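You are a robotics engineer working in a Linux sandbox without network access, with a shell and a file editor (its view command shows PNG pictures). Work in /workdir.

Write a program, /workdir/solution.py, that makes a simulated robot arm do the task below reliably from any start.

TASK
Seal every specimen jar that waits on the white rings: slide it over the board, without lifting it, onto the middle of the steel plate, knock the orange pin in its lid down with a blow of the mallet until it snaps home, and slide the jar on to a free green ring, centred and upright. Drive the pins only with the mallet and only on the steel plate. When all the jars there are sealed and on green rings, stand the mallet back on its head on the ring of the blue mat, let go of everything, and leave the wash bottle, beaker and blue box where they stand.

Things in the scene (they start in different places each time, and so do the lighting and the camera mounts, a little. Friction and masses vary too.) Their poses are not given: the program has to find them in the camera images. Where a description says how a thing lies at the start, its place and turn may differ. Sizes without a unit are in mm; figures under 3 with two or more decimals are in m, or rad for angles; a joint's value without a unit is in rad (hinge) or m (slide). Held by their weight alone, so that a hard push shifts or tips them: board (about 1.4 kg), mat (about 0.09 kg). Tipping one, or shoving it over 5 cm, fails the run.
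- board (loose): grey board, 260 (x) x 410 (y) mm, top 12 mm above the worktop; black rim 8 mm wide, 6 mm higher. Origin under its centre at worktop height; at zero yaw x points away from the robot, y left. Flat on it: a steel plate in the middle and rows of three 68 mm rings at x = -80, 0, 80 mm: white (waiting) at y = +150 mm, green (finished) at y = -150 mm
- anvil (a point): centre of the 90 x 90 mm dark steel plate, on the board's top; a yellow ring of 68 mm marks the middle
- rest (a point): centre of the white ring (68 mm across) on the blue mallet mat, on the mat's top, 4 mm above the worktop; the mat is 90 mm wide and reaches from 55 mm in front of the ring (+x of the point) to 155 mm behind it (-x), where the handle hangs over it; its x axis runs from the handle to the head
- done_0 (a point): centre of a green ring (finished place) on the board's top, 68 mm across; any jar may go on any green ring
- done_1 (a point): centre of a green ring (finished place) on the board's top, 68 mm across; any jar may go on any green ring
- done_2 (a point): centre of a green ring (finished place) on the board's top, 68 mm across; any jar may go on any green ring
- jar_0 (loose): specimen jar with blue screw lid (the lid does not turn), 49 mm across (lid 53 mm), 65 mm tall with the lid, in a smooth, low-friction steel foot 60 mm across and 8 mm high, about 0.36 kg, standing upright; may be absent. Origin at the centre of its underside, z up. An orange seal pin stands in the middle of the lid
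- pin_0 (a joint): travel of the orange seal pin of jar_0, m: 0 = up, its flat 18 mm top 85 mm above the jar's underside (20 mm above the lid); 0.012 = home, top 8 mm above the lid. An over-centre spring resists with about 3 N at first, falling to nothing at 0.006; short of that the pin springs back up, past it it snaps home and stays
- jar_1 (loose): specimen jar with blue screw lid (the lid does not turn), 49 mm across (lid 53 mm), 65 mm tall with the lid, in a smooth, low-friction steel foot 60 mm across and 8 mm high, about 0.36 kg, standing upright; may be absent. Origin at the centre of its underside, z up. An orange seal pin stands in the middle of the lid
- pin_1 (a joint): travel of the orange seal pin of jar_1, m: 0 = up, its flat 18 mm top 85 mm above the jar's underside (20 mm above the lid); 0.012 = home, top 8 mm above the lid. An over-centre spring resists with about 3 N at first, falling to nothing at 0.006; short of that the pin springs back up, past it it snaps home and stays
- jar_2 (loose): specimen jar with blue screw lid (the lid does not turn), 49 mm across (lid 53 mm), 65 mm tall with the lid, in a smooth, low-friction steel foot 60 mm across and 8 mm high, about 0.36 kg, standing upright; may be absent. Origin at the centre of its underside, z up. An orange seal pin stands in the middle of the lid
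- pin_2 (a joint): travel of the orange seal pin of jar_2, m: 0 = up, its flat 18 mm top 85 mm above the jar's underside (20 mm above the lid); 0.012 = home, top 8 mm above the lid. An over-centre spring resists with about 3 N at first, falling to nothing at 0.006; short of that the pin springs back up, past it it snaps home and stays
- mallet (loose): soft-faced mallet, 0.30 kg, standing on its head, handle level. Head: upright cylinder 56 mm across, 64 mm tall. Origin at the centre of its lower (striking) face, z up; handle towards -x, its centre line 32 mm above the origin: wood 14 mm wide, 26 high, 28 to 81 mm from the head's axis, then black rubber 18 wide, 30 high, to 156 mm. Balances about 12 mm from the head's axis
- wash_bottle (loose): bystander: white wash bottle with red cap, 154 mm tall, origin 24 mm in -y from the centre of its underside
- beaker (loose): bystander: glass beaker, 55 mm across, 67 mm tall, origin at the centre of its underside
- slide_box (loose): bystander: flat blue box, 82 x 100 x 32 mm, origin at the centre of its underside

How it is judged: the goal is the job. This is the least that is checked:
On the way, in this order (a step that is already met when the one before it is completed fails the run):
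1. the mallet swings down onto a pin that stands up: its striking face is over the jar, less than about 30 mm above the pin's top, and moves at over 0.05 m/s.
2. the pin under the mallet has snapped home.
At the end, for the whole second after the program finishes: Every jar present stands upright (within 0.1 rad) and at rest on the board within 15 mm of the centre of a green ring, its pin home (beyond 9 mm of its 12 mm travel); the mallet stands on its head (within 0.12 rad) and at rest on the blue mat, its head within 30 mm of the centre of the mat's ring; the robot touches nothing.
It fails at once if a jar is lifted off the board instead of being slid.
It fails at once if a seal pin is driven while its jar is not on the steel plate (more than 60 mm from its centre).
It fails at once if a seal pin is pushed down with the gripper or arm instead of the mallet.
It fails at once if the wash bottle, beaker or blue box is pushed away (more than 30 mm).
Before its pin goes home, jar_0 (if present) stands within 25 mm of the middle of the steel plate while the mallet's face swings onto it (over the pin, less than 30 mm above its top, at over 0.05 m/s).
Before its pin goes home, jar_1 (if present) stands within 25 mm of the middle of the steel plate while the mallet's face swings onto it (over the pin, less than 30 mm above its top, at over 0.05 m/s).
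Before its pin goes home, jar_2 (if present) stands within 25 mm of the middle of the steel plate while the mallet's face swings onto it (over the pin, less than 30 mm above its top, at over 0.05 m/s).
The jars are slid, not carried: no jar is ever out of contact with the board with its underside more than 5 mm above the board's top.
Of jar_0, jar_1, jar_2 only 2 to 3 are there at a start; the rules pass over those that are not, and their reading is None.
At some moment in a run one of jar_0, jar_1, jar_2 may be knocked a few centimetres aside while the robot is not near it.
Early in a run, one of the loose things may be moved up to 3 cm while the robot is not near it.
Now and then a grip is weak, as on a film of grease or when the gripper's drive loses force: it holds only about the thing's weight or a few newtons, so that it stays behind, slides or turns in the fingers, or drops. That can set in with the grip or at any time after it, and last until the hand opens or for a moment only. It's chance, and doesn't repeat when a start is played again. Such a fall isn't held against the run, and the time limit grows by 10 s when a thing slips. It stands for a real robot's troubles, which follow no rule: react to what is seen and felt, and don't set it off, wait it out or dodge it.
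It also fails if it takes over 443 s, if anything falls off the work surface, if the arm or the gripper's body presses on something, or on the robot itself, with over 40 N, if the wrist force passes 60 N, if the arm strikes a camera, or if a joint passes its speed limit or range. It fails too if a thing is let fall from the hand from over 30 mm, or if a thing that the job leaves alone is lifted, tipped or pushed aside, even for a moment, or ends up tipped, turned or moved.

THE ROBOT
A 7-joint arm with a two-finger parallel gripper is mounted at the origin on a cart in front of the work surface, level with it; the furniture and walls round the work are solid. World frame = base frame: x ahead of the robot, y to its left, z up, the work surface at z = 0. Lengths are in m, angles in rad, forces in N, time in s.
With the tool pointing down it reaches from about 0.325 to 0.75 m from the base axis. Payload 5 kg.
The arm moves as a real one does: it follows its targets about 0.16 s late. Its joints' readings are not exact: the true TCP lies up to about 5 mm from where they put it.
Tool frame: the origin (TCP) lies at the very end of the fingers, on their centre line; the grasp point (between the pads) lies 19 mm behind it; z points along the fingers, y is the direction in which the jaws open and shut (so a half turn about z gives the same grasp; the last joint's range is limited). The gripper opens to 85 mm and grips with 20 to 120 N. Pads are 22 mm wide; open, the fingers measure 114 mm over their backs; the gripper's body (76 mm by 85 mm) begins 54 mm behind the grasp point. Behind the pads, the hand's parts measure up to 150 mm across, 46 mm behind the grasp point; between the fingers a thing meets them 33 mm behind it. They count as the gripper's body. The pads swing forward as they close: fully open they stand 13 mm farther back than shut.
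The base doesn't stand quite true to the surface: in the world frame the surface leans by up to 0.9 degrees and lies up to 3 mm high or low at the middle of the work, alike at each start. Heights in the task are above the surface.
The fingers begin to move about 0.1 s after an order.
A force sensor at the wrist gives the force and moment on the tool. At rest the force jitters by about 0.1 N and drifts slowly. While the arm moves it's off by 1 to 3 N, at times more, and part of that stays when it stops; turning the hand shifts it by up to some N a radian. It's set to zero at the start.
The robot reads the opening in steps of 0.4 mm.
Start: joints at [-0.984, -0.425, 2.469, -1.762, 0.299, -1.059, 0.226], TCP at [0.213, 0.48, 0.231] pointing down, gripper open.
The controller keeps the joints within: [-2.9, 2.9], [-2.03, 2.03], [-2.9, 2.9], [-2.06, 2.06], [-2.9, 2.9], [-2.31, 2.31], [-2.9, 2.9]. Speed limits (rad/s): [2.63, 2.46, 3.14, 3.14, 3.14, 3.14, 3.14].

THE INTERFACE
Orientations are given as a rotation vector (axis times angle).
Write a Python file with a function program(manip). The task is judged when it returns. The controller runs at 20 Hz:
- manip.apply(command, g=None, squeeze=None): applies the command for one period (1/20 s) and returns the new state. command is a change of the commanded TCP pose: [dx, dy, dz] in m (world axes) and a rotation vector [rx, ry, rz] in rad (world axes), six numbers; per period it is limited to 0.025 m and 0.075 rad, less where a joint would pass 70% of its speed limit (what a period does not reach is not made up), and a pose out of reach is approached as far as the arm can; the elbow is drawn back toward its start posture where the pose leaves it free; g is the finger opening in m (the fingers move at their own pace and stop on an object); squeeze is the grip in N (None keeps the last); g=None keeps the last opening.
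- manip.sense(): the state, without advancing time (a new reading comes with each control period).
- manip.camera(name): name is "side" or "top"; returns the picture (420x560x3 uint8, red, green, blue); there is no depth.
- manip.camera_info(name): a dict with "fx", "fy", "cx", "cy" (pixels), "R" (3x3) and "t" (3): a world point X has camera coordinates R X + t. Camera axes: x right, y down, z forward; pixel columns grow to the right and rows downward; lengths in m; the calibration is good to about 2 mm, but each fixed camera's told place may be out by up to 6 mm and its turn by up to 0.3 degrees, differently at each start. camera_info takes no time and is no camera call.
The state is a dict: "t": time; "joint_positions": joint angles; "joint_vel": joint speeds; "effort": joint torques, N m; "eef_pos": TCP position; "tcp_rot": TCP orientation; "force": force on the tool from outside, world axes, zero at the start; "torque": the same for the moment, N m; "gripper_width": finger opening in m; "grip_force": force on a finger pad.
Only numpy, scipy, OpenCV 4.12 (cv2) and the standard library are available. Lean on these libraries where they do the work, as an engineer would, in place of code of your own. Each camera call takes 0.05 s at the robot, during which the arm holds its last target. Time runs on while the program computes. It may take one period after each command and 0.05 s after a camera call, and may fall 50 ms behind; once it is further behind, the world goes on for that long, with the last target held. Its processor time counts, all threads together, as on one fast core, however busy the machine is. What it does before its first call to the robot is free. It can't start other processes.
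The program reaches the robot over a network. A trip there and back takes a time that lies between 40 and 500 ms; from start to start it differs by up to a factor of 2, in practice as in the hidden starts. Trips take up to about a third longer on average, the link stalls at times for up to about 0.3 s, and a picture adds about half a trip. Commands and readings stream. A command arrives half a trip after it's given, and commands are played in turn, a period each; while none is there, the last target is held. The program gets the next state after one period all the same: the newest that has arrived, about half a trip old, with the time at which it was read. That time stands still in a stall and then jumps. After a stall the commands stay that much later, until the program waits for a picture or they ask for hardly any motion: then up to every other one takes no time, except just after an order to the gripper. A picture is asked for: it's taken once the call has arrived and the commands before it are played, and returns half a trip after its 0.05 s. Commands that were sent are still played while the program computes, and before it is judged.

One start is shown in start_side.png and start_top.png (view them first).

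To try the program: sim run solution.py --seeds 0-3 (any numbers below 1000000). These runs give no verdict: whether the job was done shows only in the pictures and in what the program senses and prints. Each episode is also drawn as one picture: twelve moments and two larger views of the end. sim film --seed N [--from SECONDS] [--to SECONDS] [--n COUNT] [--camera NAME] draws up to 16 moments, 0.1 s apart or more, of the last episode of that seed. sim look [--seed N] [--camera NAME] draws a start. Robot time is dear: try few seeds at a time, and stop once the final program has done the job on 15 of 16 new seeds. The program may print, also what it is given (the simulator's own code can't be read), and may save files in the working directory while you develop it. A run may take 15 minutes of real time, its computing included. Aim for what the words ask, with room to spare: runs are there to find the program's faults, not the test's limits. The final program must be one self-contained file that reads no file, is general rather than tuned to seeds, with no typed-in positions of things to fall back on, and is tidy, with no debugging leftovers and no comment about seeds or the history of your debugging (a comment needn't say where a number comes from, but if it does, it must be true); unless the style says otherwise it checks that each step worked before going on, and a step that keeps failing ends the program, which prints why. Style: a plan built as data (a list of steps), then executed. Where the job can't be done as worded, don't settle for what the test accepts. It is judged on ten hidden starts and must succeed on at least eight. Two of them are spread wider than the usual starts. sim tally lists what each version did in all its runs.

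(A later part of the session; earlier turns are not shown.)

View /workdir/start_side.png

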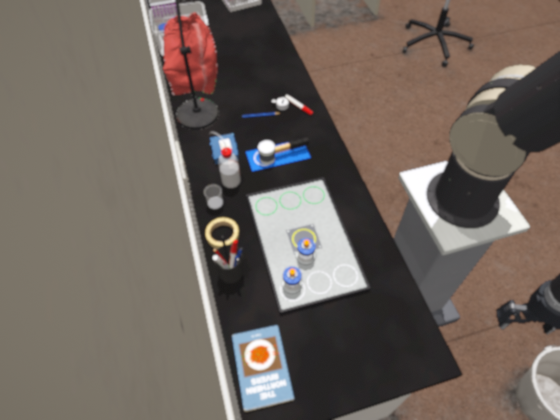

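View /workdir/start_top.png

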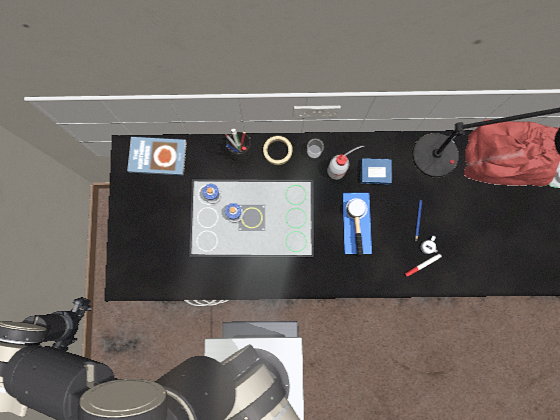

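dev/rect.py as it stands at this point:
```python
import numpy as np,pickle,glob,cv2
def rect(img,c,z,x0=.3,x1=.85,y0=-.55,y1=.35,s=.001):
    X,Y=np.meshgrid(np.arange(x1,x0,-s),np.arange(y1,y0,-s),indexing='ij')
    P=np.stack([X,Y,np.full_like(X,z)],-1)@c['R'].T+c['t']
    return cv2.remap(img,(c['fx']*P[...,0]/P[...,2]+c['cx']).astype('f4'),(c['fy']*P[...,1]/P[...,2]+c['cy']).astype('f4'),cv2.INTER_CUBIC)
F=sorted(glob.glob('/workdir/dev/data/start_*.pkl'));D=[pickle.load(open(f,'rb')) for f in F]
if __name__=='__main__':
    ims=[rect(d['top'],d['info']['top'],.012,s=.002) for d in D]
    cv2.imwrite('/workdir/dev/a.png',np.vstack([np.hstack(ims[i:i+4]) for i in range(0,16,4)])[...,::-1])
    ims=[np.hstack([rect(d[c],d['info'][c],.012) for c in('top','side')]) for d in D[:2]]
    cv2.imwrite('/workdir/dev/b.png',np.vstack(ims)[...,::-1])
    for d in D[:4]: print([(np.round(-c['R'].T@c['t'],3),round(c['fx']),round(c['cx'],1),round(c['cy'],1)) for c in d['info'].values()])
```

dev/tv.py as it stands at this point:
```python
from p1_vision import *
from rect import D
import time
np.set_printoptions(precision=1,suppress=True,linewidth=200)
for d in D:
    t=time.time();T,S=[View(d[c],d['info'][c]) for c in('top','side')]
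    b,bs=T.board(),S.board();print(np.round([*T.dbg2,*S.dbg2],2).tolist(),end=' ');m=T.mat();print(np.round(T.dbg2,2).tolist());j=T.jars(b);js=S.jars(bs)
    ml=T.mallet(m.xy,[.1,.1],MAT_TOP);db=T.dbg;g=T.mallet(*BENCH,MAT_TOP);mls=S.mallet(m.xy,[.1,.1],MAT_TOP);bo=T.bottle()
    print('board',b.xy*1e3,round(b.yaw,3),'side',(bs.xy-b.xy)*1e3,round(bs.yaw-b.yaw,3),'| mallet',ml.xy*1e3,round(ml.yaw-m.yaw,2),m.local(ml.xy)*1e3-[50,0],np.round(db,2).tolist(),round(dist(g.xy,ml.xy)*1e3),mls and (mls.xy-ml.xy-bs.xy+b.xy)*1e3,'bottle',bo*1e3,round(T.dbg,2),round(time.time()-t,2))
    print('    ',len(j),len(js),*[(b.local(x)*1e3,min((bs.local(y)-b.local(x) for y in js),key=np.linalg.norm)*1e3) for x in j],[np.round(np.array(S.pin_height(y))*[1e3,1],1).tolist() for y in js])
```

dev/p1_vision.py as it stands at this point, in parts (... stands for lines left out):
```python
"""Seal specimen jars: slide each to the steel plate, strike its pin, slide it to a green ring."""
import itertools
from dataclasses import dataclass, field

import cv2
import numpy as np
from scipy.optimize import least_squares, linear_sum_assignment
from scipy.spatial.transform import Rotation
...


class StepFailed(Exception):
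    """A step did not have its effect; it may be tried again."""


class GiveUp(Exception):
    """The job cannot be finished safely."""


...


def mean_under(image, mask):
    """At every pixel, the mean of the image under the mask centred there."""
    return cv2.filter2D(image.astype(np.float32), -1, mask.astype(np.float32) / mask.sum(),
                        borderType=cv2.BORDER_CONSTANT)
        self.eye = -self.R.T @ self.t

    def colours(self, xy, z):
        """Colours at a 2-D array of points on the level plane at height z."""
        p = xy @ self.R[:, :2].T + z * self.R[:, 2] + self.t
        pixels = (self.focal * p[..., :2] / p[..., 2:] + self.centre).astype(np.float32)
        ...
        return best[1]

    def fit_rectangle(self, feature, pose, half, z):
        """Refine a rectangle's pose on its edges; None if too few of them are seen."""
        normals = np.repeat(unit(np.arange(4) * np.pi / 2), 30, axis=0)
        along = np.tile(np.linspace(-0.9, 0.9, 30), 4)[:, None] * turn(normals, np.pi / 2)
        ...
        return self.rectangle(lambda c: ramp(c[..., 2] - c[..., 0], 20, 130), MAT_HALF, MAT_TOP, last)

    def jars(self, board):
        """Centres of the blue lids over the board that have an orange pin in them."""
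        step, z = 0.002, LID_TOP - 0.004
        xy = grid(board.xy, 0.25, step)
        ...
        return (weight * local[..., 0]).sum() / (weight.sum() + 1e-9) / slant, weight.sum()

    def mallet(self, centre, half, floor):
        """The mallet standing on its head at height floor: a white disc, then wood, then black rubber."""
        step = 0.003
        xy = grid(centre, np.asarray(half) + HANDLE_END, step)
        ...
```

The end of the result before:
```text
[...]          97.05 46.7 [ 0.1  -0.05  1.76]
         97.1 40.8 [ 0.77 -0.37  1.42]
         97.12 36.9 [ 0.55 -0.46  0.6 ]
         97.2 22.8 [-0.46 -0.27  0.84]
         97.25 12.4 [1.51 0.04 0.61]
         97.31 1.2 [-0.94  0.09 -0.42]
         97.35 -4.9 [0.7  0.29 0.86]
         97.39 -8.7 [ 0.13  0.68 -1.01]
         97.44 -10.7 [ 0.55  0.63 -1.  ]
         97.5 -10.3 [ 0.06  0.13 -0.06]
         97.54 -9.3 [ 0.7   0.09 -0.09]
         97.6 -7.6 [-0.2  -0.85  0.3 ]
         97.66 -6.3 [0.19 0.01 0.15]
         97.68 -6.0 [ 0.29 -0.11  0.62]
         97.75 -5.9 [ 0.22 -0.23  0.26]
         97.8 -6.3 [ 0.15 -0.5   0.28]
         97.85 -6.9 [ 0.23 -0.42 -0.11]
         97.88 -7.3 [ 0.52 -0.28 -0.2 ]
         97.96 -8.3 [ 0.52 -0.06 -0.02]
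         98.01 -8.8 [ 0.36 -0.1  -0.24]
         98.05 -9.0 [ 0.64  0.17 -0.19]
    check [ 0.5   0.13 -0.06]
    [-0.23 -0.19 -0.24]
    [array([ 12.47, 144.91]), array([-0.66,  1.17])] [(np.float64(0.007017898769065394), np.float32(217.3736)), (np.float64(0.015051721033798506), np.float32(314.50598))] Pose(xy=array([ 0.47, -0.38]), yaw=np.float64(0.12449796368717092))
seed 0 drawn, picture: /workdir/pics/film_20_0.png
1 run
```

```bash
cd /workdir/dev; python3 -c "
import pickle,cv2,numpy as np
D=pickle.load(open('data/e3.pkl','rb'));S=D['shots'];print(len(S))
z=lambda a:cv2.resize(a,None,fx=2,fy=2,interpolation=cv2.INTER_CUBIC)
im=np.vstack([np.hstack([z(s[1][140:330,200:420]) for s in S[:4]]),np.hstack([z(s[2][100:290,200:420]) for s in S[:4]]),np.hstack([z(s[1][140:330,200:420]) for s in S[4:8]]),np.hstack([z(s[2][100:290,200:420]) for s in S[4:8]])])
cv2.imwrite('a.png',im[...,::-1])"
```

View /workdir/dev/a.png

```text
8
```

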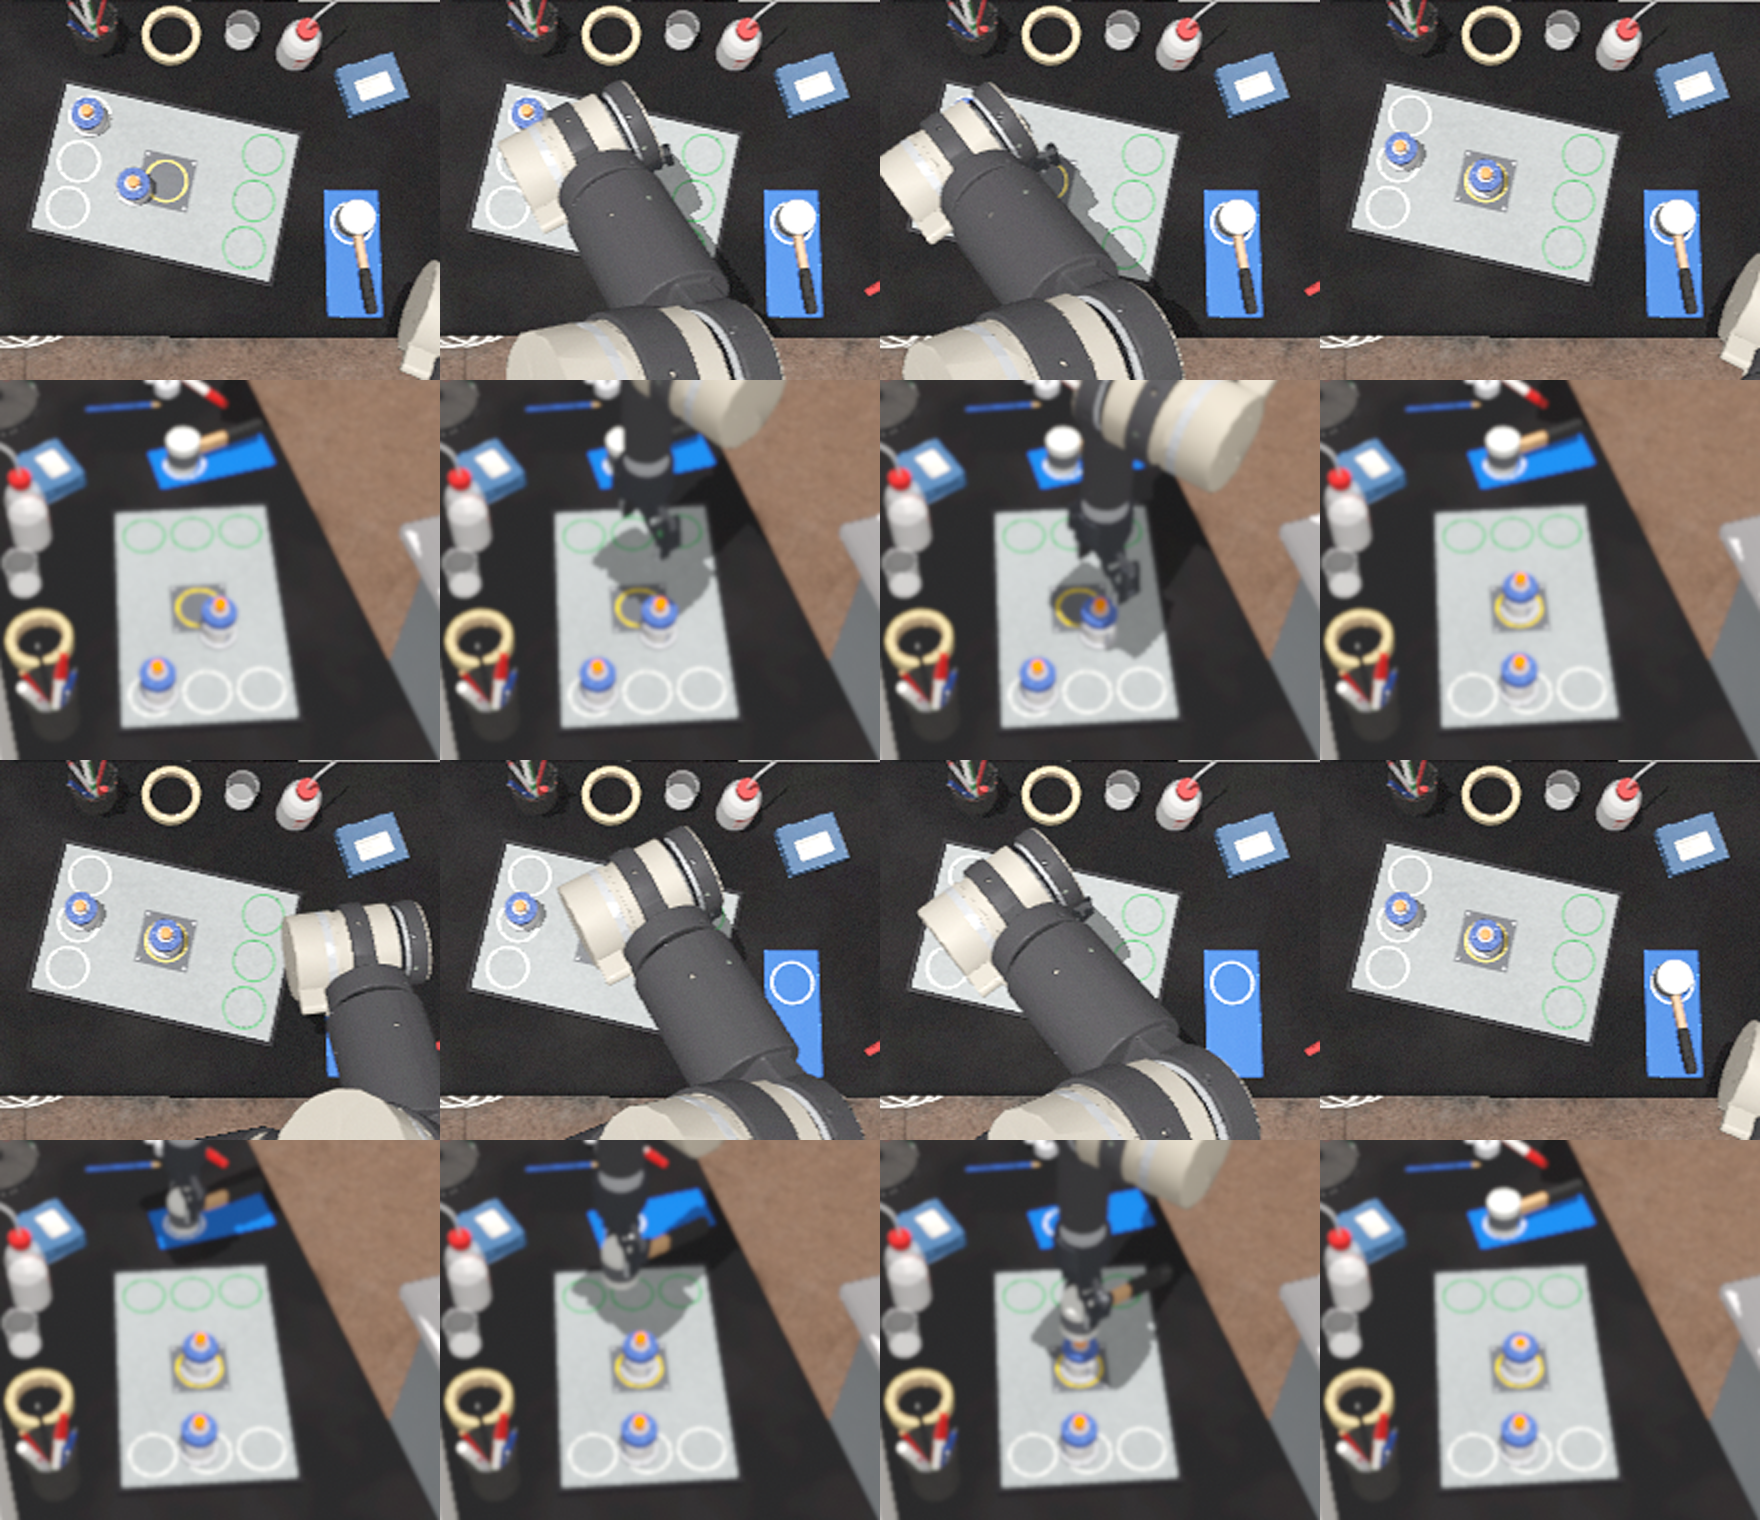

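```bash
cd /workdir; cat > solution.py <<'E'
"""Seal specimen jars: slide each to the steel plate, strike its pin, slide it to a green ring.

Jars are pushed inside a loose cage of the two fingers, so they always rest on the board.
The mallet is held across its head, where it balances. The arm is very stiff, so the height
of each pin is felt before the blow, and the grip is eased before the mallet is set down.
"""
from collections import Counter
from dataclasses import dataclass
from typing import Callable

import cv2
import numpy as np
from scipy.optimize import least_squares, linear_sum_assignment
from scipy.spatial.transform import Rotation

# ---- The things (m); heights are above the worktop ----
BOARD_TOP = 0.012
BOARD_HALF = np.array([0.126, 0.201])       # inside the rim
PLATE = np.zeros(2)
GREEN_RINGS = {"far": np.array([0.080, -0.150]), "middle": np.array([0.0, -0.150]),
               "near": np.array([-0.080, -0.150])}
MAT_TOP = 0.004
MAT_HALF = np.array([0.105, 0.045])
MAT_RING = np.array([0.050, 0.0])           # from the middle of the mat
LID_R, FOOT_R = 0.0265, 0.030
LID_TOP = BOARD_TOP + 0.065
PIN_TOP = BOARD_TOP + 0.085
HEAD_R, HEAD_H = 0.028, 0.064
HANDLE_TOP, HANDLE_END = 0.045, 0.156
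BENCH = (np.array([0.53, -0.07]), np.array([0.33, 0.58]))     # centre and half size of the area searched

# ---- The hand (m) ----
OPEN, CAGE, RELEASE = 0.085, 0.054, 0.064
FINGER_HALF_WIDTH, FINGER_THICK, KNUCKLE_THICK = 0.0135, 0.0145, 0.033
TRAVEL_Z = 0.140
CAGE_Z = BOARD_TOP + 0.045                  # pads beside the lid, palm clear of the pin
GRIP_ABOVE_FACE = 0.023
PARK, PARK_YAW = np.array([0.17, -0.52, 0.16]), -0.7          # out of both cameras' view of the work
INNER_REACH = 0.44                          # travel keeps outside this radius, to spare the elbow

# ---- The work ----
JAR_TOLERANCE, MALLET_TOLERANCE = 0.007, 0.012
CARRY_LOW, CARRY_HIGH = 0.040, PIN_TOP + 0.035                # heights of the striking face
LANE = np.array([[-0.082, -0.225], [-0.082, -0.072]])         # on the board: the mallet's way past the near ring
BLOW_SPEED, BLOW_DEPTH = 0.16, 0.008        # the pin snaps at 6 mm and meets its stop at 12 mm
MAX_FAILURES = 4
PERIOD = 0.05


class StepFailed(Exception):
    """A step did not have its effect; it may be tried again."""


class GiveUp(Exception):
    """The job cannot be finished safely."""


# ---- Plane geometry ----

def unit(angle):
    return np.stack([np.cos(angle), np.sin(angle)], axis=-1)


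def turn(points, angle):
    c, s = np.cos(angle), np.sin(angle)
    return np.asarray(points) @ np.array([[c, s], [-s, c]])


def heading(v):
    return np.arctan2(v[1], v[0])


def dist(a, b):
    return np.linalg.norm(np.asarray(a) - b, axis=-1)


def nearest_turn(angle, to, period=np.pi):
    return to + (angle - to + period / 2) % period - period / 2


def in_box(points, half):
    return (np.abs(points) <= half).all(axis=-1)


def grid(centre, half, step):
    nx, ny = (np.broadcast_to(half, 2) / step).astype(int)
    return centre + step * np.stack(np.meshgrid(np.arange(-nx, nx + 1), np.arange(-ny, ny + 1)), axis=-1)


@dataclass
class Pose:
    xy: np.ndarray
    yaw: float

    def world(self, local):
        return self.xy + turn(local, self.yaw)

    def local(self, world):
        return turn(np.asarray(world) - self.xy, -self.yaw)


# ---- Vision ----

def whiteness(rgb):
    return rgb.min(axis=-1) / 255


def blueness(rgb):
    return (rgb[..., 2] - rgb[..., 0]) / (rgb.sum(axis=-1) + 90)


def warmth(rgb):
    return -blueness(rgb)


def redness(rgb):
    return (rgb[..., 0] - rgb[..., 1:].max(axis=-1)) / (rgb.sum(axis=-1) + 90)


def ramp(value, low, high):
    return np.clip((value - low) / (high - low), 0, 1)


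def woodiness(rgb):
    return ramp(warmth(rgb), 0.015, 0.06) * ramp(rgb[..., 0], 60, 110) * (redness(rgb) < 0.12)


def mean_under(image, mask):
    """At every pixel, the mean of the image under the mask centred there."""
    return cv2.filter2D(image.astype(np.float32), -1, mask.astype(np.float32) / mask.sum(),
                        borderType=cv2.BORDER_CONSTANT)


class Camera:
    """A fixed camera and its latest picture, which is read at points of the world."""

    def __init__(self, manip, name):
        self.manip, self.name = manip, name
        info = manip.camera_info(name)
        self.R, self.t = np.array(info["R"], float), np.array(info["t"], float)
        self.focal = np.array([info["fx"], info["fy"]])
        self.centre = np.array([info["cx"], info["cy"]])
        self.eye = -self.R.T @ self.t
        self.gain = np.ones(3, np.float32)
        self.image = None

    def snap(self):
        self.image = self.manip.camera(self.name).astype(np.float32)

    def register(self, seen, board):
        """Make the board, seen at one pose, come out at the other, and light grey."""
        grey = np.median(self.colours(seen.world(grid(0, BOARD_HALF - 0.01, 0.01)), BOARD_TOP), axis=(0, 1))
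        self.gain = (205 / grey).astype(np.float32)
        self.t += self.R[:, :2] @ (seen.xy - board.xy)

    def colours(self, xy, z):
        """Colours at a 2-D array of points on the level plane at height z."""
        p = xy @ self.R[:, :2].T + z * self.R[:, 2] + self.t
        pixels = (self.focal * p[..., :2] / p[..., 2:] + self.centre).astype(np.float32)
        return cv2.remap(self.image, pixels, None, cv2.INTER_LINEAR) * self.gain

    def edges(self, feature, points, normals, z, reach):
        """Where the feature falls most steeply along each normal."""
        s = np.arange(-reach, reach, 0.0005)
        profile = feature(self.colours(points[:, None] + s[:, None] * normals[:, None], z))
        slope = np.gradient(cv2.GaussianBlur(profile, (0, 1), 3), axis=1)
        return points + s[slope.argmin(axis=1), None] * normals

    def search_rectangle(self, feature, half, z):
        step = 0.006
        xy = grid(*BENCH, step)
        image = feature(self.colours(xy, z))
        offsets = grid(0, np.hypot(*half) + 0.03, step)
        best = (-np.inf, None)
        for yaw in np.arange(-np.pi / 2, np.pi / 2, 0.06):
            local = turn(offsets, -yaw)
            inside = in_box(local, half)
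            score = mean_under(image, inside) - mean_under(image, in_box(local, half + 0.015) & ~inside)
            if score.max() > best[0]:
                best = (score.max(), Pose(xy.reshape(-1, 2)[score.argmax()], yaw))
        return best[1]

    def fit_rectangle(self, feature, pose, half, z):
        """Refine a rectangle's pose on its edges; None if too few of them are seen."""
        normals = np.repeat(unit(np.arange(4) * np.pi / 2), 30, axis=0)
        along = np.tile(np.linspace(-0.9, 0.9, 30), 4)[:, None] * turn(normals, np.pi / 2)
        outline = (normals + along) * half
        for reach in (0.020, 0.010):
            found = self.edges(feature, pose.world(outline), turn(normals, pose.yaw), z, reach)
            fit = least_squares(lambda p: ((Pose(p[:2], p[2]).local(found) - outline) * normals).sum(axis=1),
                                [*pose.xy, pose.yaw], loss="cauchy", f_scale=0.002)
            pose = Pose(fit.x[:2], fit.x[2])
        return pose if np.mean(np.abs(fit.fun) < 0.003) > 0.65 else None

    def fit_circle(self, feature, centre, radius, z):
        """Refine a disc's centre on its edge; also gives the share of the edge that fits."""
        normals = unit(np.linspace(0, 2 * np.pi, 48, endpoint=False))
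        for reach in (0.010, 0.006):
            found = self.edges(feature, centre + radius * normals, normals, z, reach)
            fit = least_squares(lambda c: dist(found, c) - radius, centre, loss="cauchy", f_scale=0.002)
            centre = fit.x
        return centre, np.mean(np.abs(fit.fun) < 0.003)

    def rectangle(self, feature, half, z, last):
        return (last and self.fit_rectangle(feature, last, half, z)) or \
            self.fit_rectangle(feature, self.search_rectangle(feature, half, z), half, z)

    def board(self, last=None):
        return self.rectangle(whiteness, BOARD_HALF, BOARD_TOP + 0.003, last)

    def mat(self, last=None):
        return self.rectangle(lambda c: ramp(c[..., 2] - c[..., 0], 20, 130), MAT_HALF, MAT_TOP, last)

    def jars(self, board):
        """Centres of the blue lids over the board that have an orange pin in them."""
        step, z = 0.002, LID_TOP - 0.004
        xy = grid(board.xy, 0.25, step)
        rgb = self.colours(xy, z)
        blue = ramp(blueness(rgb), 0.04, 0.12)
        r = dist(grid(0, 0.04, step), 0)
        score = mean_under(blue, (r > 0.016) & (r < 0.024)) - mean_under(blue, (r > 0.032) & (r < 0.038))
        pin = cv2.dilate(warmth(rgb).astype(np.float32), (r < 0.016).astype(np.uint8))
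        score[(pin < 0.06) | ~in_box(board.local(xy), BOARD_HALF - 0.010)] = 0
        found = []
        while score.max() > 0.4:
            centre = xy.reshape(-1, 2)[score.argmax()]
            score[dist(xy, centre) < 0.045] = 0
            found.append(self.fit_circle(blueness, centre, LID_R, z)[0])
        return found

    def pin_height(self, near):
        """Mean height of a pin's orange above the lid, from the slant at which it is seen."""
        lid, _ = self.fit_circle(blueness, near, LID_R, LID_TOP - 0.004)
        away = lid - self.eye[:2]
        slant = np.linalg.norm(away) / (self.eye[2] - LID_TOP)
        local = grid(np.array([0.008, 0.0]), np.array([0.022, 0.014]), 0.001)
        weight = ramp(warmth(self.colours(Pose(lid, heading(away)).world(local), LID_TOP)), 0.03, 0.2)
        return np.average(local[..., 0], weights=weight + 1e-9) / slant

    def mallet(self, centre, half, floor):
        """The mallet standing on its head at height floor: a white disc, then wood, then black rubber."""
        step = 0.004
        xy = grid(centre, np.asarray(half) + HANDLE_END, step)
        handle = self.colours(xy, floor + HANDLE_TOP)
        wood, rubber = woodiness(handle), 1 - ramp(handle.max(axis=-1), 110, 170)
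        offsets = grid(0, HANDLE_END, step)
        cap = mean_under(ramp(whiteness(self.colours(xy, floor + HEAD_H)), 0.3, 1.0),
                         dist(offsets, 0) < HEAD_R - 0.003) * in_box(xy - centre, half)
        yaws = np.arange(0, 2 * np.pi, 0.1)
        scores = np.array([mean_under(wood, in_box(turn(offsets, -yaw) + [0.057, 0], [0.021, 0.005]))
                           * mean_under(rubber, in_box(turn(offsets, -yaw) + [0.115, 0], [0.030, 0.006]))
                           for yaw in yaws])
        score, yaw = cap * scores.max(axis=0), yaws[scores.argmax(axis=0)]
        while score.max() > 0.2:
            guess = Pose(xy.reshape(-1, 2)[score.argmax()], yaw.flat[score.argmax()])
            score[dist(xy, guess.xy) < 0.012] = 0
            head, roundness = self.fit_circle(whiteness, guess.xy, HEAD_R, floor + HEAD_H - 0.003)
            if roundness > 0.8:
                near = in_box(guess.local(xy) + [0.060, 0], [0.022, 0.016])
                return Pose(head, heading(head - np.average(xy[near], axis=0, weights=wood[near])))
        return None


# ---- Motion ----

def pointing_down(yaw):
    return Rotation.from_euler("z", yaw) * Rotation.from_euler("x", np.pi)


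def easy_yaw(xy):
    """The hand's yaw that puts the last joint in the middle of its range."""
    return heading(xy) + 0.6


class Arm:
    """Moves of the down-pointing hand. pos, rot and yaw are what has been commanded."""

    def __init__(self, manip):
        self.manip = manip
        self.state = manip.sense()
        self.adopt_reading()
        self.yaw = heading(self.rot.apply([1, 0, 0]))
        self.gripping = False

    def adopt_reading(self):
        self.pos = np.array(self.state["eef_pos"], float)
        self.rot = Rotation.from_rotvec(self.state["tcp_rot"])

    def tick(self, shift=(0, 0, 0), rotation=(0, 0, 0), g=None, squeeze=None):
        self.pos = self.pos + shift
        self.rot = Rotation.from_rotvec(rotation) * self.rot
        self.state = self.manip.apply(np.r_[shift, rotation].astype(float), g, squeeze)
        if self.gripping and self.state["gripper_width"] < 2 * HEAD_R - 0.008:
            self.gripping = False
            raise StepFailed("the mallet slipped out of the fingers")
        return self.state

    def wait_for(self, condition, timeout):
        """Hold still until the condition has held for three readings in a row."""
        end, streak = self.state["t"] + timeout, 0
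        while streak < 3 and self.state["t"] < end:
            before = self.state["t"]
            if self.tick()["t"] > before:
                streak = streak + 1 if condition(self.state) else 0
        return streak >= 3

    def lift_force(self):
        """The upward force on the hand, averaged over a moment at rest."""
        return np.mean([self.tick()["force"][2] for _ in range(5)])

    def send(self, pos, yaw=None, speed=0.3, keep_out=0.0):
        """Stream a smooth straight move, bent outward where it would pass within keep_out of the base."""
        start, start_yaw = self.pos, self.yaw
        self.yaw = start_yaw if yaw is None else yaw
        length = dist(pos, start)
        seconds = np.pi / 2 * max(length / speed, abs(self.yaw - start_yaw) / 1.0, np.sqrt(length / 0.4), 0.1)
        lean = (self.rot * pointing_down(start_yaw).inv()).as_rotvec()
        n = int(np.ceil(seconds / PERIOD))
        s = (1 - np.cos(np.pi * np.arange(1, n + 1) / n)) / 2
        line = start + s[:, None] * (pos - start)
        radius = dist(line[:, :2], 0)
        limit = np.minimum(keep_out, dist(start[:2], 0) * (1 - s) + dist(pos[:2], 0) * s)
        line[:, :2] *= (np.maximum(radius, limit) / radius)[:, None]
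        for share, point in zip(s, line):
            rot = Rotation.from_rotvec((1 - share) * lean) * pointing_down(start_yaw + share * (self.yaw - start_yaw))
            self.tick(point - self.pos, (rot * self.rot.inv()).as_rotvec())

    def settle(self):
        """Wait until the arm is where it was sent; make up what the controller left out."""
        goal = self.pos

        def arrived(state):
            twist = (Rotation.from_rotvec(state["tcp_rot"]) * self.rot.inv()).magnitude()
            return dist(state["eef_pos"], goal) < 0.0015 and twist < 0.012

        for _ in range(3):
            if self.wait_for(arrived, 2.2):
                return
            self.adopt_reading()
            self.send(goal, speed=0.1)
        raise GiveUp(f"the arm cannot reach {np.round(goal, 3)}")

    def move(self, pos, yaw=None, speed=0.3):
        self.send(pos, yaw, speed)
        self.settle()

    def at_height(self, z):
        return np.r_[self.pos[:2], z]

    def set_fingers(self, opening):
        self.tick(g=opening, squeeze=20)
        return self.wait_for(lambda s: abs(s["gripper_width"] - opening) < 0.001, 2.5)

    def ease_grip(self):
        """Loosen the grip until it acts as a slip clutch against anything rigid."""
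        opening = self.state["gripper_width"] - 0.0008
        for _ in range(60):
            opening += 0.00002
            if self.tick(g=opening)["grip_force"] < 13:
                break
        print("      ease", opening, self.state["gripper_width"], self.state["grip_force"])  # DEV

    def feel_down(self, lowest, speed, lead):
        """Sink until something pushes back and give its height; None if nothing is met.

        The command never runs more than lead ahead of the reading, whatever the network's delay.
        """
        heights, forces = [], [self.lift_force()] * 10
        end = self.state["t"] + 25
        while self.state["eef_pos"][2] > lowest + 0.001 and self.state["t"] < end:
            floor = max(lowest, self.state["eef_pos"][2] - lead)
            state = self.tick((0, 0, -np.clip(self.pos[2] - floor, 0, speed * PERIOD)))
            heights.append(state["eef_pos"][2])
            forces.append(state["force"][2])
            if min(forces[-3:]) > np.median(forces[-20:-3]) + 1.0:
                print("      feel", np.round(np.array(forces[-8:]) - forces[0], 1), round(np.std(forces[:-5]), 2), round(np.max(forces[:-5]) - forces[0], 2), round((heights[-3:][0] - self.pos[2]) * 1e3, 1))  # DEV
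                return heights[-3:][0]
        return None


# ---- Routes ----

def sweep(poses):
    """Closely spaced (x, y, yaw) rows along a list of poses."""
    rows = [np.r_[pose.xy, pose.yaw] for pose in poses]
    return np.vstack([np.linspace(a, b, 2 + int(max(dist(a[:2], b[:2]) / 0.005, abs(a[2] - b[2]) / 0.12)))
                      for a, b in zip(rows, rows[1:])])


def gap_to_lids(rows, low, high, jars):
    """Per (x, y, yaw) row, the gap from a box in that frame to the nearest of the jars' lids."""
    gap = np.full(len(rows), 1.0)
    forward = unit(rows[:, 2])
    for jar in jars:
        offset = jar - rows[:, :2]
        local = np.c_[(offset * forward).sum(axis=1), (offset * turn(forward, np.pi / 2)).sum(axis=1)]
        gap = np.minimum(gap, dist(local, np.clip(local, low, high)) - LID_R)
    return gap


def finger_gap(rows, opening, jars, thickness=FINGER_THICK):
    half = np.array([FINGER_HALF_WIDTH, opening / 2 + thickness])
    return gap_to_lids(rows, -half, half, jars)


def rubbing(poses, others):
    """How much the caged jar and the fingers crowd the other jars along the way."""
    rows = sweep(poses)
    gaps = [finger_gap(rows, CAGE, others)] + [dist(rows[:, :2], other) - 2 * FOOT_R for other in others]
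    return np.maximum(0.005 - np.array(gaps), 0).sum()


def best_entry(xy, push_yaw, others):
    """Cost, margin, yaw and opening with which to lower the fingers round a jar."""
    yaws = push_yaw + np.linspace(-1.5, 1.5, 13)
    rows = np.c_[np.tile(xy, (len(yaws), 1)), yaws]
    turning = np.array([0.03 * abs(yaw - push_yaw) + 10 * rubbing([Pose(xy, yaw), Pose(xy, push_yaw)], others)
                        for yaw in yaws])
    options = []
    for opening in (OPEN, 0.078, 0.071, 0.064):
        margins = np.minimum(opening / 2 - LID_R, finger_gap(rows, opening, others))
        costs = turning + 8 * (0.016 - margins) + 100 * np.maximum(0.008 - margins, 0)
        options += zip(costs, margins, yaws, [opening] * len(yaws))
    return min(options)


def slide_route(start, goal, others, board):
    """Opening and hand poses that push a jar to the goal, the jaws always along the way."""
    def rate(points):
        poses = []
        for a, b in zip(points, points[1:]):
            yaw = nearest_turn(heading(b - a) + np.pi / 2, poses[-1].yaw if poses else 0.0)
            poses += [Pose(a, yaw), Pose(b, yaw)]
        cost, margin, entry_yaw, opening = best_entry(start, poses[0].yaw, others)
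        cost += dist(points[:-1], np.array(points[1:])).sum() + 0.04 * len(poses) + 10 * rubbing(poses, others)
        return cost, margin, opening, [Pose(start, entry_yaw)] + poses

    options = [rate([start, goal])]
    if options[0][0] > dist(start, goal) + 0.16:
        corners = board.world(grid(0, BOARD_HALF - FOOT_R - 0.010, 0.028).reshape(-1, 2))
        options += [rate([start, corner, goal]) for corner in corners
                    if min(dist(corner, start), dist(corner, goal)) > 0.02
                    and dist(corner, start) + dist(corner, goal) < dist(start, goal) + 0.2]
    _, margin, opening, poses = min(options, key=lambda option: option[0])
    if margin < 0.003:
        raise GiveUp("there is no room for the fingers beside the jar")
    yaws = [pose.yaw for pose in poses]
    middle = (min(yaws) + max(yaws)) / 2
    half_turns = nearest_turn(middle, easy_yaw((start + goal) / 2)) - middle
    return opening, [Pose(pose.xy, pose.yaw + half_turns) for pose in poses]


def mallet_fits(poses, jars):
    """Whether mallet and fingers can follow the poses low down, between the jars."""
    rows = sweep(poses)
    gaps = [gap_to_lids(rows, [-HANDLE_END, -0.009], [0, 0.009], jars), finger_gap(rows, 2 * HEAD_R, jars),
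            *(dist(rows[:, :2], jar) - HEAD_R - LID_R for jar in jars)]
    return np.min(gaps) > 0.008 and dist(rows[:, :2], 0).min() > 0.37


# ---- The job ----

@dataclass
class Jar:
    name: str
    xy: np.ndarray
    struck: bool = False
    sealed: bool = False


class Job:
    """What is known of the scene, in the top camera's frame, and the steps that change it."""

    def __init__(self, manip):
        self.arm = Arm(manip)
        self.top, self.side = Camera(manip, "top"), Camera(manip, "side")
        self.board = self.mat = self.mallet = None
        self.jars = []
        self.offset = np.zeros(2)       # from the top camera's frame to the arm's
        self.offset_known = False
        self.grip_turn = 0.0            # the hand's yaw less the held mallet's
        self.grip_height = 0.0          # of the TCP above the held mallet's face
        self.parked = False
        self.disturbed = False

    def point(self, xy, z):
        return np.r_[xy + self.offset, z]

    def others(self, jar=None):
        return [other.xy for other in self.jars if other is not jar]

    def is_at(self, jar, place):
        return dist(jar.xy, self.board.world(place)) < JAR_TOLERANCE

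    def mallet_error(self):
        return dist(self.mallet.xy, self.mat.world(MAT_RING))

    def floor_at(self, xy):
        if in_box(self.board.local(xy), BOARD_HALF + HEAD_R):
            return BOARD_TOP
        return MAT_TOP if in_box(self.mat.local(xy), MAT_HALF + 0.01) else 0.0

    # -- Looking --

    def prepare(self):
        """Swing the shoulder over to lean forward, the only posture that reaches all the work, and survey."""
        arm = self.arm
        for _ in range(3):
            arm.send(np.array([0.25, 0.35, 0.40]), -1.0)
            arm.move(np.array([0.55, -0.10, 0.30]), 0.5)
            if arm.state["joint_positions"][1] > 0.2:
                break
        else:
            raise GiveUp("the shoulder did not swing forward")
        self.park()
        self.top.snap()
        self.side.snap()
        self.board, from_side = self.top.board(), self.side.board()
        if self.board is None or from_side is None:
            raise GiveUp("the board is not seen")
        self.top.register(self.board, self.board)
        self.side.register(from_side, self.board)
        self.offset = 0.4 * (from_side.xy - self.board.xy)
        self.jars = [Jar(f"jar {n + 1}", xy) for n, xy in enumerate(self.top.jars(self.board))]
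        if not 2 <= len(self.jars) <= len(GREEN_RINGS):
            raise GiveUp(f"{len(self.jars)} jars are seen instead of two or three")
        self.look()

    def park(self):
        if not self.parked:
            self.arm.send(self.arm.at_height(max(self.arm.pos[2], TRAVEL_Z)))
            self.arm.send(PARK, PARK_YAW, 0.35, INNER_REACH)
            self.parked = True

    def look(self, moved=None):
        """Park the arm and find everything again; only the jar moved is expected somewhere new."""
        self.park()
        for _ in range(3):
            self.top.snap()
            missing = self.read_scene(moved)
            if not missing:
                self.arm.settle()
                return
        raise GiveUp(f"{missing} is not seen")

    def read_scene(self, moved):
        board, mat = self.top.board(self.board), self.top.mat(self.mat)
        if board is None or mat is None:
            return "the board" if board is None else "the mat"
        self.board, self.mat = board, mat
        seen = np.array(self.top.jars(board))
        if len(seen) < len(self.jars):
            return "an upright jar"
        _, match = linear_sum_assignment([dist(seen, jar.xy) ** 2 for jar in self.jars])
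        for jar, xy in zip(self.jars, seen[match]):
            if jar is not moved and dist(xy, jar.xy) > JAR_TOLERANCE:
                print(f"    {jar.name} is found {1000 * dist(xy, jar.xy):.0f} mm from where it was left")
                self.disturbed = True
            jar.xy = xy
        self.mallet = self.top.mallet(mat.world(MAT_RING), 0.05, MAT_TOP)
        if self.mallet is None:
            anywhere = self.top.mallet(*BENCH, MAT_TOP)
            self.mallet = anywhere and self.top.mallet(anywhere.xy, 0.02, self.floor_at(anywhere.xy))
        print("      scene", [np.round(board.local(j.xy) * 1e3, 1).tolist() for j in self.jars], self.mallet and (np.round((mat.local(self.mallet.xy) - MAT_RING) * 1e3, 1).tolist(), round(self.mallet.yaw - mat.yaw, 2)), np.round(self.offset * 1e3, 1))  # DEV
        return None if self.mallet else "the mallet, standing on its head,"

    def behind(self, xy):
        """A place close to xy where the hand does not hide it from the side camera."""
        return xy + 0.07 * unit(heading(xy - self.side.eye[:2]))

    def confirm_jars(self, jar):
        """With the arm close by, make sure that the jar and its neighbours have stayed put."""
        self.side.snap()
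        seen = self.side.jars(self.board)
        away = unit(heading(jar.xy - self.side.eye[:2]))
        in_view = [xy for xy in seen if dist(xy, jar.xy) < 0.13 and (xy - jar.xy) @ away < 0.03]
        print("      confirm", [round(1e3 * dist(self.others(), xy).min(), 1) for xy in in_view])  # DEV
        if not any(dist(xy, jar.xy) < 0.008 for xy in in_view) or \
                any(dist(self.others(), xy).min() > 0.008 for xy in in_view):
            raise StepFailed("a jar is no longer where it was seen")

    # -- Jars --

    def slide(self, jar, place):
        arm, goal, others = self.arm, self.board.world(place), self.others(jar)
        opening, poses = slide_route(jar.xy, goal, others, self.board)
        # Turning the cage centres the jar under the hand both ways, which ties the cameras to the arm.
        twist = None
        if not self.offset_known:
            last = poses[-1]
            twists = sorted((Pose(goal, last.yaw + angle) for angle in (-0.9, 0.9)),
                            key=lambda pose: abs(pose.yaw - easy_yaw(goal)))
            twist = next((pose for pose in twists if rubbing([last, pose], others) < 0.005
                          and abs(pose.yaw - easy_yaw(goal)) < 2.2), None)
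            poses += [twist] if twist else []
        print("      route", opening, [(np.round(self.board.local(p.xy) * 1e3).tolist(), round(float(p.yaw), 2)) for p in poses])  # DEV

        self.parked = False
        arm.tick(g=opening)
        arm.send(self.point(self.behind(jar.xy), TRAVEL_Z), poses[0].yaw, 0.35, INNER_REACH)
        self.confirm_jars(jar)
        arm.move(self.point(jar.xy, TRAVEL_Z))
        arm.move(arm.at_height(CAGE_Z), speed=0.12)
        if not arm.set_fingers(CAGE):
            raise StepFailed("the fingers did not close round the lid")
        for before, pose in zip(poses, poses[1:]):
            if dist(before.xy, pose.xy) + abs(before.yaw - pose.yaw) > 1e-6:
                arm.send(self.point(pose.xy, CAGE_Z), pose.yaw, 0.08)
        arm.settle()
        jar.xy, left_at, jaws = goal, np.array(arm.state["eef_pos"][:2]), unit(arm.yaw + np.pi / 2)
        arm.set_fingers(RELEASE)
        self.look(moved=jar)

        error = left_at - jar.xy - self.offset
        if np.linalg.norm(error) < (0.008 if self.offset_known else 0.018):
            self.offset = self.offset + (error if twist else jaws * (error @ jaws))
            self.offset_known |= twist is not None
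        if not self.is_at(jar, place):
            raise StepFailed(f"the jar stands {1000 * dist(jar.xy, self.board.world(place)):.0f} mm off")

    # -- The mallet --

    def take_mallet(self):
        arm, mallet = self.arm, self.mallet
        floor = self.floor_at(mallet.xy)
        turns = np.array([0.0, 0.3, -0.3, 0.6, -0.6])
        rows = np.c_[np.tile(mallet.xy, (len(turns), 1)), mallet.yaw + turns]
        gaps = np.minimum(finger_gap(rows, 0.080, self.others(), KNUCKLE_THICK), 0.01)
        if gaps.max() < -0.008:
            raise GiveUp("there is no room for the fingers beside the mallet")
        to_turn = nearest_turn(self.mat.yaw - mallet.yaw, 0.0, 2 * np.pi)
        yaw = nearest_turn(mallet.yaw + turns[gaps.argmax()], easy_yaw(mallet.xy) - to_turn / 2)
        self.grip_turn = yaw - (self.mat.yaw - to_turn)
        self.grip_height = GRIP_ABOVE_FACE

        self.parked = False
        arm.tick(g=0.080)
        arm.send(self.point(self.behind(mallet.xy), TRAVEL_Z), yaw, 0.35, INNER_REACH)
        self.side.snap()
        seen = self.side.mallet(mallet.xy, 0.05, floor)
        print("      mallet from side", seen and np.round((seen.xy - mallet.xy) * 1e3, 1))  # DEV
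        if seen and dist(seen.xy, mallet.xy) > 0.012:
            raise StepFailed("the mallet is no longer where it was seen")
        arm.move(self.point(mallet.xy, TRAVEL_Z))
        arm.move(arm.at_height(floor + GRIP_ABOVE_FACE), speed=0.12)
        empty = arm.lift_force()
        arm.tick(g=0.0, squeeze=30)
        if not arm.wait_for(lambda s: abs(s["gripper_width"] - 2 * HEAD_R) < 0.002 and s["grip_force"] > 1, 2.5):
            raise StepFailed("the fingers did not close on the mallet's head")
        arm.gripping = True
        arm.move(arm.at_height(floor + GRIP_ABOVE_FACE + 0.010), speed=0.05)
        weight = empty - arm.lift_force()
        print("      weight", round(weight, 2), arm.state["grip_force"], arm.state["gripper_width"])  # DEV
        if weight < 2.0:
            arm.gripping = False
            raise StepFailed(f"the mallet stayed behind: the hand bears only {weight:.1f} N")

    def held_pose(self):
        return Pose(self.arm.pos[:2] - self.offset, self.arm.yaw - self.grip_turn)

    def carry(self, via, goal):
        """Take the mallet to the goal: low down if there is a free way, so that a fall does no harm."""
        start = self.held_pose()
        route = [Pose(xy, self.board.yaw + 0.3) for xy in self.board.world(via)] + [goal]
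        low = next((poses for poses in ([goal], route) if mallet_fits([start] + poses, self.others())), None)
        z = self.grip_height + (CARRY_LOW if low else CARRY_HIGH)
        print("      carry", low and len(low))  # DEV
        self.arm.send(self.arm.at_height(z), speed=0.15)
        for pose in low or [goal]:
            self.arm.send(self.point(pose.xy, z), pose.yaw + self.grip_turn, 0.2, 0.0 if low else INNER_REACH)

    def strike(self, jar):
        arm = self.arm
        beside = Pose(self.board.world(LANE[-1]), self.board.yaw + 0.3)
        self.carry(LANE[:-1], beside)
        self.confirm_jars(jar)
        high, on_pin = CARRY_HIGH + self.grip_height, PIN_TOP + self.grip_height
        arm.send(arm.at_height(high), speed=0.15)
        arm.send(self.point(jar.xy, high), speed=0.15)
        arm.move(arm.at_height(on_pin + 0.020), speed=0.04)
        if jar.struck:
            arm.ease_grip()     # the pin may be home, and then it is rigid
        free = arm.lift_force()
        contact = arm.feel_down(on_pin - (0.022 if jar.struck else 0.012), 0.007, 0.0027)
        if contact is None:
            raise StepFailed("no pin is felt under the mallet")
        print("      contact", round((contact - on_pin) * 1e3, 1))  # DEV
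        if jar.struck and arm.wait_for(lambda s: s["force"][2] > free + 6, 1.2):
            jar.sealed = True
        else:
            arm.move(arm.at_height(contact + 0.040), speed=0.1)
            arm.tick(g=0.0, squeeze=30)
            jar.struck = True
            drop = arm.pos[2] - (contact - BLOW_DEPTH)
            shares = np.r_[1 / 3, 2 / 3, np.ones(round(drop / (BLOW_SPEED * PERIOD) - 1.5)), 1 / 2]
            for share in shares / shares.sum():
                arm.tick((0, 0, -drop * share))
            log = [arm.tick() for _ in range(7)]
            self.dev = (contact, arm.pos[2])  # DEV
        arm.send(arm.at_height(high), speed=0.15)
        arm.send(self.point(beside.xy, high), speed=0.15)

    def return_mallet(self):
        arm = self.arm
        self.carry(LANE[:-1], Pose(self.mat.world(MAT_RING), self.mat.yaw))
        standing = MAT_TOP + self.grip_height
        arm.move(arm.at_height(standing + 0.022), speed=0.1)
        arm.ease_grip()
        contact = arm.feel_down(standing - 0.015, 0.015, 0.008)
        print("      set down", contact and round((contact - standing) * 1e3, 1), arm.state["grip_force"], arm.state["force"])  # DEV
        if contact is None:
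            print("    the mat was not felt under the mallet")
        arm.gripping = False
        arm.set_fingers(0.080)
        self.look()
        if self.mallet_error() > MALLET_TOLERANCE:
            raise StepFailed(f"the mallet stands {1000 * self.mallet_error():.0f} mm off its ring")

    def check_seal(self, jar):
        self.side.snap()
        height = self.side.pin_height(jar.xy)
        print("      pins", [round(1e3 * self.side.pin_height(j.xy), 1) for j in self.jars])  # DEV
        jar.sealed |= height < 0.0105
        if not jar.sealed:
            raise StepFailed("the pin still stands up")

    def recover(self):
        """After a failed step: unless the mallet is still held, let go and look afresh."""
        if not self.arm.gripping and not self.parked:
            self.arm.set_fingers(max(self.arm.state["gripper_width"], RELEASE))
            self.look()


# ---- The plan ----

@dataclass
class Step:
    title: str
    action: Callable
    args: tuple = ()


def build_plan(job):
    """The steps that lead from the scene as last seen to the finished job; none if it is finished."""
    take = Step("take the mallet", job.take_mallet)
    put_back = Step("stand the mallet on its ring", job.return_mallet)
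    waiting = sorted((jar for jar in job.jars if not jar.sealed), key=lambda jar: dist(jar.xy, job.board.xy))
    plan = []
    if job.arm.gripping:
        plan += [put_back]
    elif job.mallet_error() > (0.050 if waiting else MALLET_TOLERANCE):
        plan += [take, put_back]

    free = list(GREEN_RINGS)

    def to_ring(jar, name):
        free.remove(name)
        step = Step(f"slide {jar.name} to the {name} green ring", job.slide, (jar, GREEN_RINGS[name]))
        return [] if jar.sealed and job.is_at(jar, GREEN_RINGS[name]) else [step]

    def ring_distance(jar, name):
        return dist(jar.xy, job.board.world(GREEN_RINGS[name]))

    sealed = [jar for jar in job.jars if jar.sealed]
    for jar in sorted(sealed, key=lambda jar: min(ring_distance(jar, name) for name in GREEN_RINGS)):
        nearest = min(free, key=lambda name: ring_distance(jar, name))
        plan += to_ring(jar, nearest if ring_distance(jar, nearest) < 0.08 else free[0])
    for jar in waiting:
        check = Step(f"check the pin of {jar.name}", job.check_seal, (jar,))
        if jar is not waiting[0] or not job.is_at(jar, PLATE):
            plan += [Step(f"slide {jar.name} to the plate", job.slide, (jar, PLATE))]
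        plan += [take, Step(f"strike the pin of {jar.name}", job.strike, (jar,)), put_back, check]
        plan += to_ring(jar, free[0])
    return plan


def execute(job):
    """Run the plan; build it anew when a step fails or something has been moved."""
    failures = Counter()
    while plan := build_plan(job):
        job.disturbed = False
        for step in plan:
            print(f"{job.arm.state['t']:5.1f} s: {step.title}")
            try:
                step.action(*step.args)
            except StepFailed as why:
                print(f"    failed: {why}")
                failures[step.title] += 1
                if failures[step.title] >= MAX_FAILURES:
                    raise GiveUp(f"'{step.title}' keeps failing: {why}")
                job.recover()
                break
            if job.disturbed and step.action != job.return_mallet:
                break


def program(manip):
    job = Job(manip)
    try:
        job.prepare()
        execute(job)
    except GiveUp as why:
        print(f"Stopped at {job.arm.state['t']:.1f} s: {why}")
    else:
        print(f"Done at {job.arm.state['t']:.1f} s: {len(job.jars)} jars sealed and on green rings")
E
cat > dev/wrap.py <<'E'

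_program=program
class _Rec:
    def __init__(s,m):
        import os
        s.m=m;s.id=int(m.camera_info('top')['t'][2]*1e7);s.f=open('/workdir/dev/data/run_%d.pkl'%s.id,'wb');print('id',s.id)
        s.put(('info',{c:m.camera_info(c) for c in('top','side')}))
    def put(s,x):
        import pickle
        pickle.dump(x,s.f);s.f.flush()
    def apply(s,c,g=None,squeeze=None):
        r=s.m.apply(c,g,squeeze);s.put(('s',c,g,r));return r
    def camera(s,n):
        r=s.m.camera(n);s.put(('im',n,s.m.sense()['t'],r));return r
    def sense(s):return s.m.sense()
    def camera_info(s,n):return s.m.camera_info(n)
def program(m): _program(_Rec(m))
E
cat > dev/go.sh <<'E'
cd /workdir; cat solution.py dev/wrap.py > dev/devsol.py; sim run dev/devsol.py --seeds $1
E
cat > dev/tv.py <<'E'
import sys;sys.path.insert(0,'/workdir')
from solution import *
from rect import D
import time
np.set_printoptions(precision=1,suppress=True,linewidth=200)
class M:
    def __init__(s,d):s.d=d
    def camera_info(s,n):return s.d['info'][n]
    def camera(s,n):return s.d[n]
for d in D:
    t=time.time();T,S=[Camera(M(d),c) for c in('top','side')];T.snap();S.snap()
    b,bs=T.board(),S.board();T.register(b,b);S.register(bs,b);m=T.mat();j=T.jars(b);js=S.jars(b)
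    ml=T.mallet(m.world(MAT_RING),.05,MAT_TOP);t1=time.time();g=T.mallet(*BENCH,MAT_TOP);mls=S.mallet(ml.xy,.05,MAT_TOP);t2=time.time()
    print(len(j),len(js),g and round(dist(g.xy,ml.xy)*1e3),mls and (mls.xy-ml.xy)*1e3,[round(S.pin_height(y)*1e3,1).item() for y in j],round(t1-t,2),round(t2-t1,2),end=' ')
    j.sort(key=lambda x:dist(x,b.xy))
    for i in range(len(j)):
        t=time.time();o,P=slide_route(j[i],b.xy,j[i+1:],b);o2,P2=slide_route(b.xy,b.world(list(GREEN_RINGS.values())[i]),j[i+1:],b)
        print('|',o,len(P),round(P[0].yaw-P[1].yaw,2),o2,len(P2),round(P2[0].yaw-P2[1].yaw,2),round(time.time()-t,1),end='')
    print()
E
cd dev; OMP_NUM_THREADS=1 python3 tv.py
```

```text
3 3 0 [0.5 2.9] [15.6, 13.7, 14.3] 0.87 0.7 | 0.085 3 0.0 0.085 3 0.0 0.0| 0.085 3 0.0 0.085 3 0.0 0.0| 0.085 3 0.0 0.085 3 0.0 0.0
3 3 0 [1.5 0.8] [16.1, 15.0, 18.1] 0.82 0.69 | 0.085 3 0.0 0.085 3 -0.75 0.0| 0.085 3 0.0 0.085 3 0.0 0.0| 0.085 3 0.0 0.085 3 0.0 0.0
3 3 0 [3.5 0.6] [15.3, 15.7, 15.9] 0.83 0.72 | 0.085 3 0.0 0.085 3 0.0 0.0| 0.085 3 0.0 0.085 3 0.0 0.0| 0.085 3 0.0 0.085 3 0.0 0.0
3 3 0 [-1.9  1.2] [13.8, 16.5, 15.7] 0.82 0.72 | 0.085 3 0.0 0.085 3 0.0 0.0| 0.085 3 0.0 0.085 3 0.0 0.0| 0.085 3 0.0 0.085 3 0.0 0.0
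3 3 0 [-0.  -0.4] [16.4, 15.4, 15.7] 0.77 0.68 | 0.085 3 0.0 0.085 3 0.0 0.0| 0.085 3 0.0 0.085 3 0.0 0.0| 0.085 3 0.0 0.085 3 0.0 0.0
2 2 0 [-0.7 -0.8] [15.2, 13.6] 0.72 0.69 | 0.085 3 0.0 0.085 3 0.0 0.0| 0.085 3 0.0 0.085 3 0.0 0.0
2 2 0 [ 2.6 -0.5] [16.8, 15.9] 0.8 0.7 | 0.085 3 0.5 0.085 3 0.0 0.0| 0.085 3 0.0 0.085 3 0.0 0.0
2 2 0 [ 0.  -0.8] [15.3, 15.8] 0.81 0.72 | 0.085 3 0.0 0.085 3 0.0 0.0| 0.085 3 0.0 0.085 3 0.0 0.0
3 3 0 [3.1 4.2] [14.2, 15.3, 13.5] 0.8 0.7 | 0.085 3 0.0 0.085 3 0.0 0.0| 0.085 3 0.0 0.085 3 0.0 0.0| 0.085 3 0.0 0.085 3 0.0 0.0
3 3 0 [2.8 1.8] [14.4, 15.1, 15.3] 0.79 0.7 | 0.085 3 0.0 0.085 3 0.0 0.0| 0.085 3 0.0 0.085 3 0.0 0.0| 0.085 3 0.0 0.085 3 0.0 0.0
3 3 0 [ 3.4 -0.6] [15.8, 14.9, 15.5] 0.78 0.68 | 0.085 3 0.0 0.085 3 0.0 0.0| 0.085 3 0.0 0.085 3 0.0 0.0| 0.085 3 0.0 0.085 3 0.0 0.0
3 3 0 [-1.9 -1.5] [12.6, 15.4, 16.6] 0.77 0.69 | 0.085 3 0.0 0.085 3 0.0 0.0| 0.085 3 0.0 0.085 3 0.0 0.0| 0.085 3 0.0 0.085 3 0.0 0.0
2 2 0 [0.8 2.1] [15.0, 13.9] 0.78 0.69 | 0.085 3 0.0 0.085 3 0.0 0.0| 0.085 3 0.0 0.085 3 0.0 0.0
3 3 0 [0.1 1. ] [16.4, 23.9, 14.6] 0.79 0.74 | 0.085 3 0.0 0.085 3 0.0 0.0| 0.085 3 0.0 0.085 3 0.0 0.0| 0.085 3 0.0 0.085 3 0.0 0.0
3 3 0 [-3.3 -1.7] [15.6, 15.6, 14.7] 0.78 0.69 | 0.085 3 0.25 0.085 3 0.0 0.0| 0.085 3 0.0 0.085 3 0.0 0.0| 0.085 3 0.0 0.085 3 0.0 0.0
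2 2 0 [1.6 0.8] [14.0, 16.5] 0.72 0.69 | 0.085 3 0.0 0.085 3 0.0 0.0| 0.085 3 0.0 0.085 3 0.0 0.0
```

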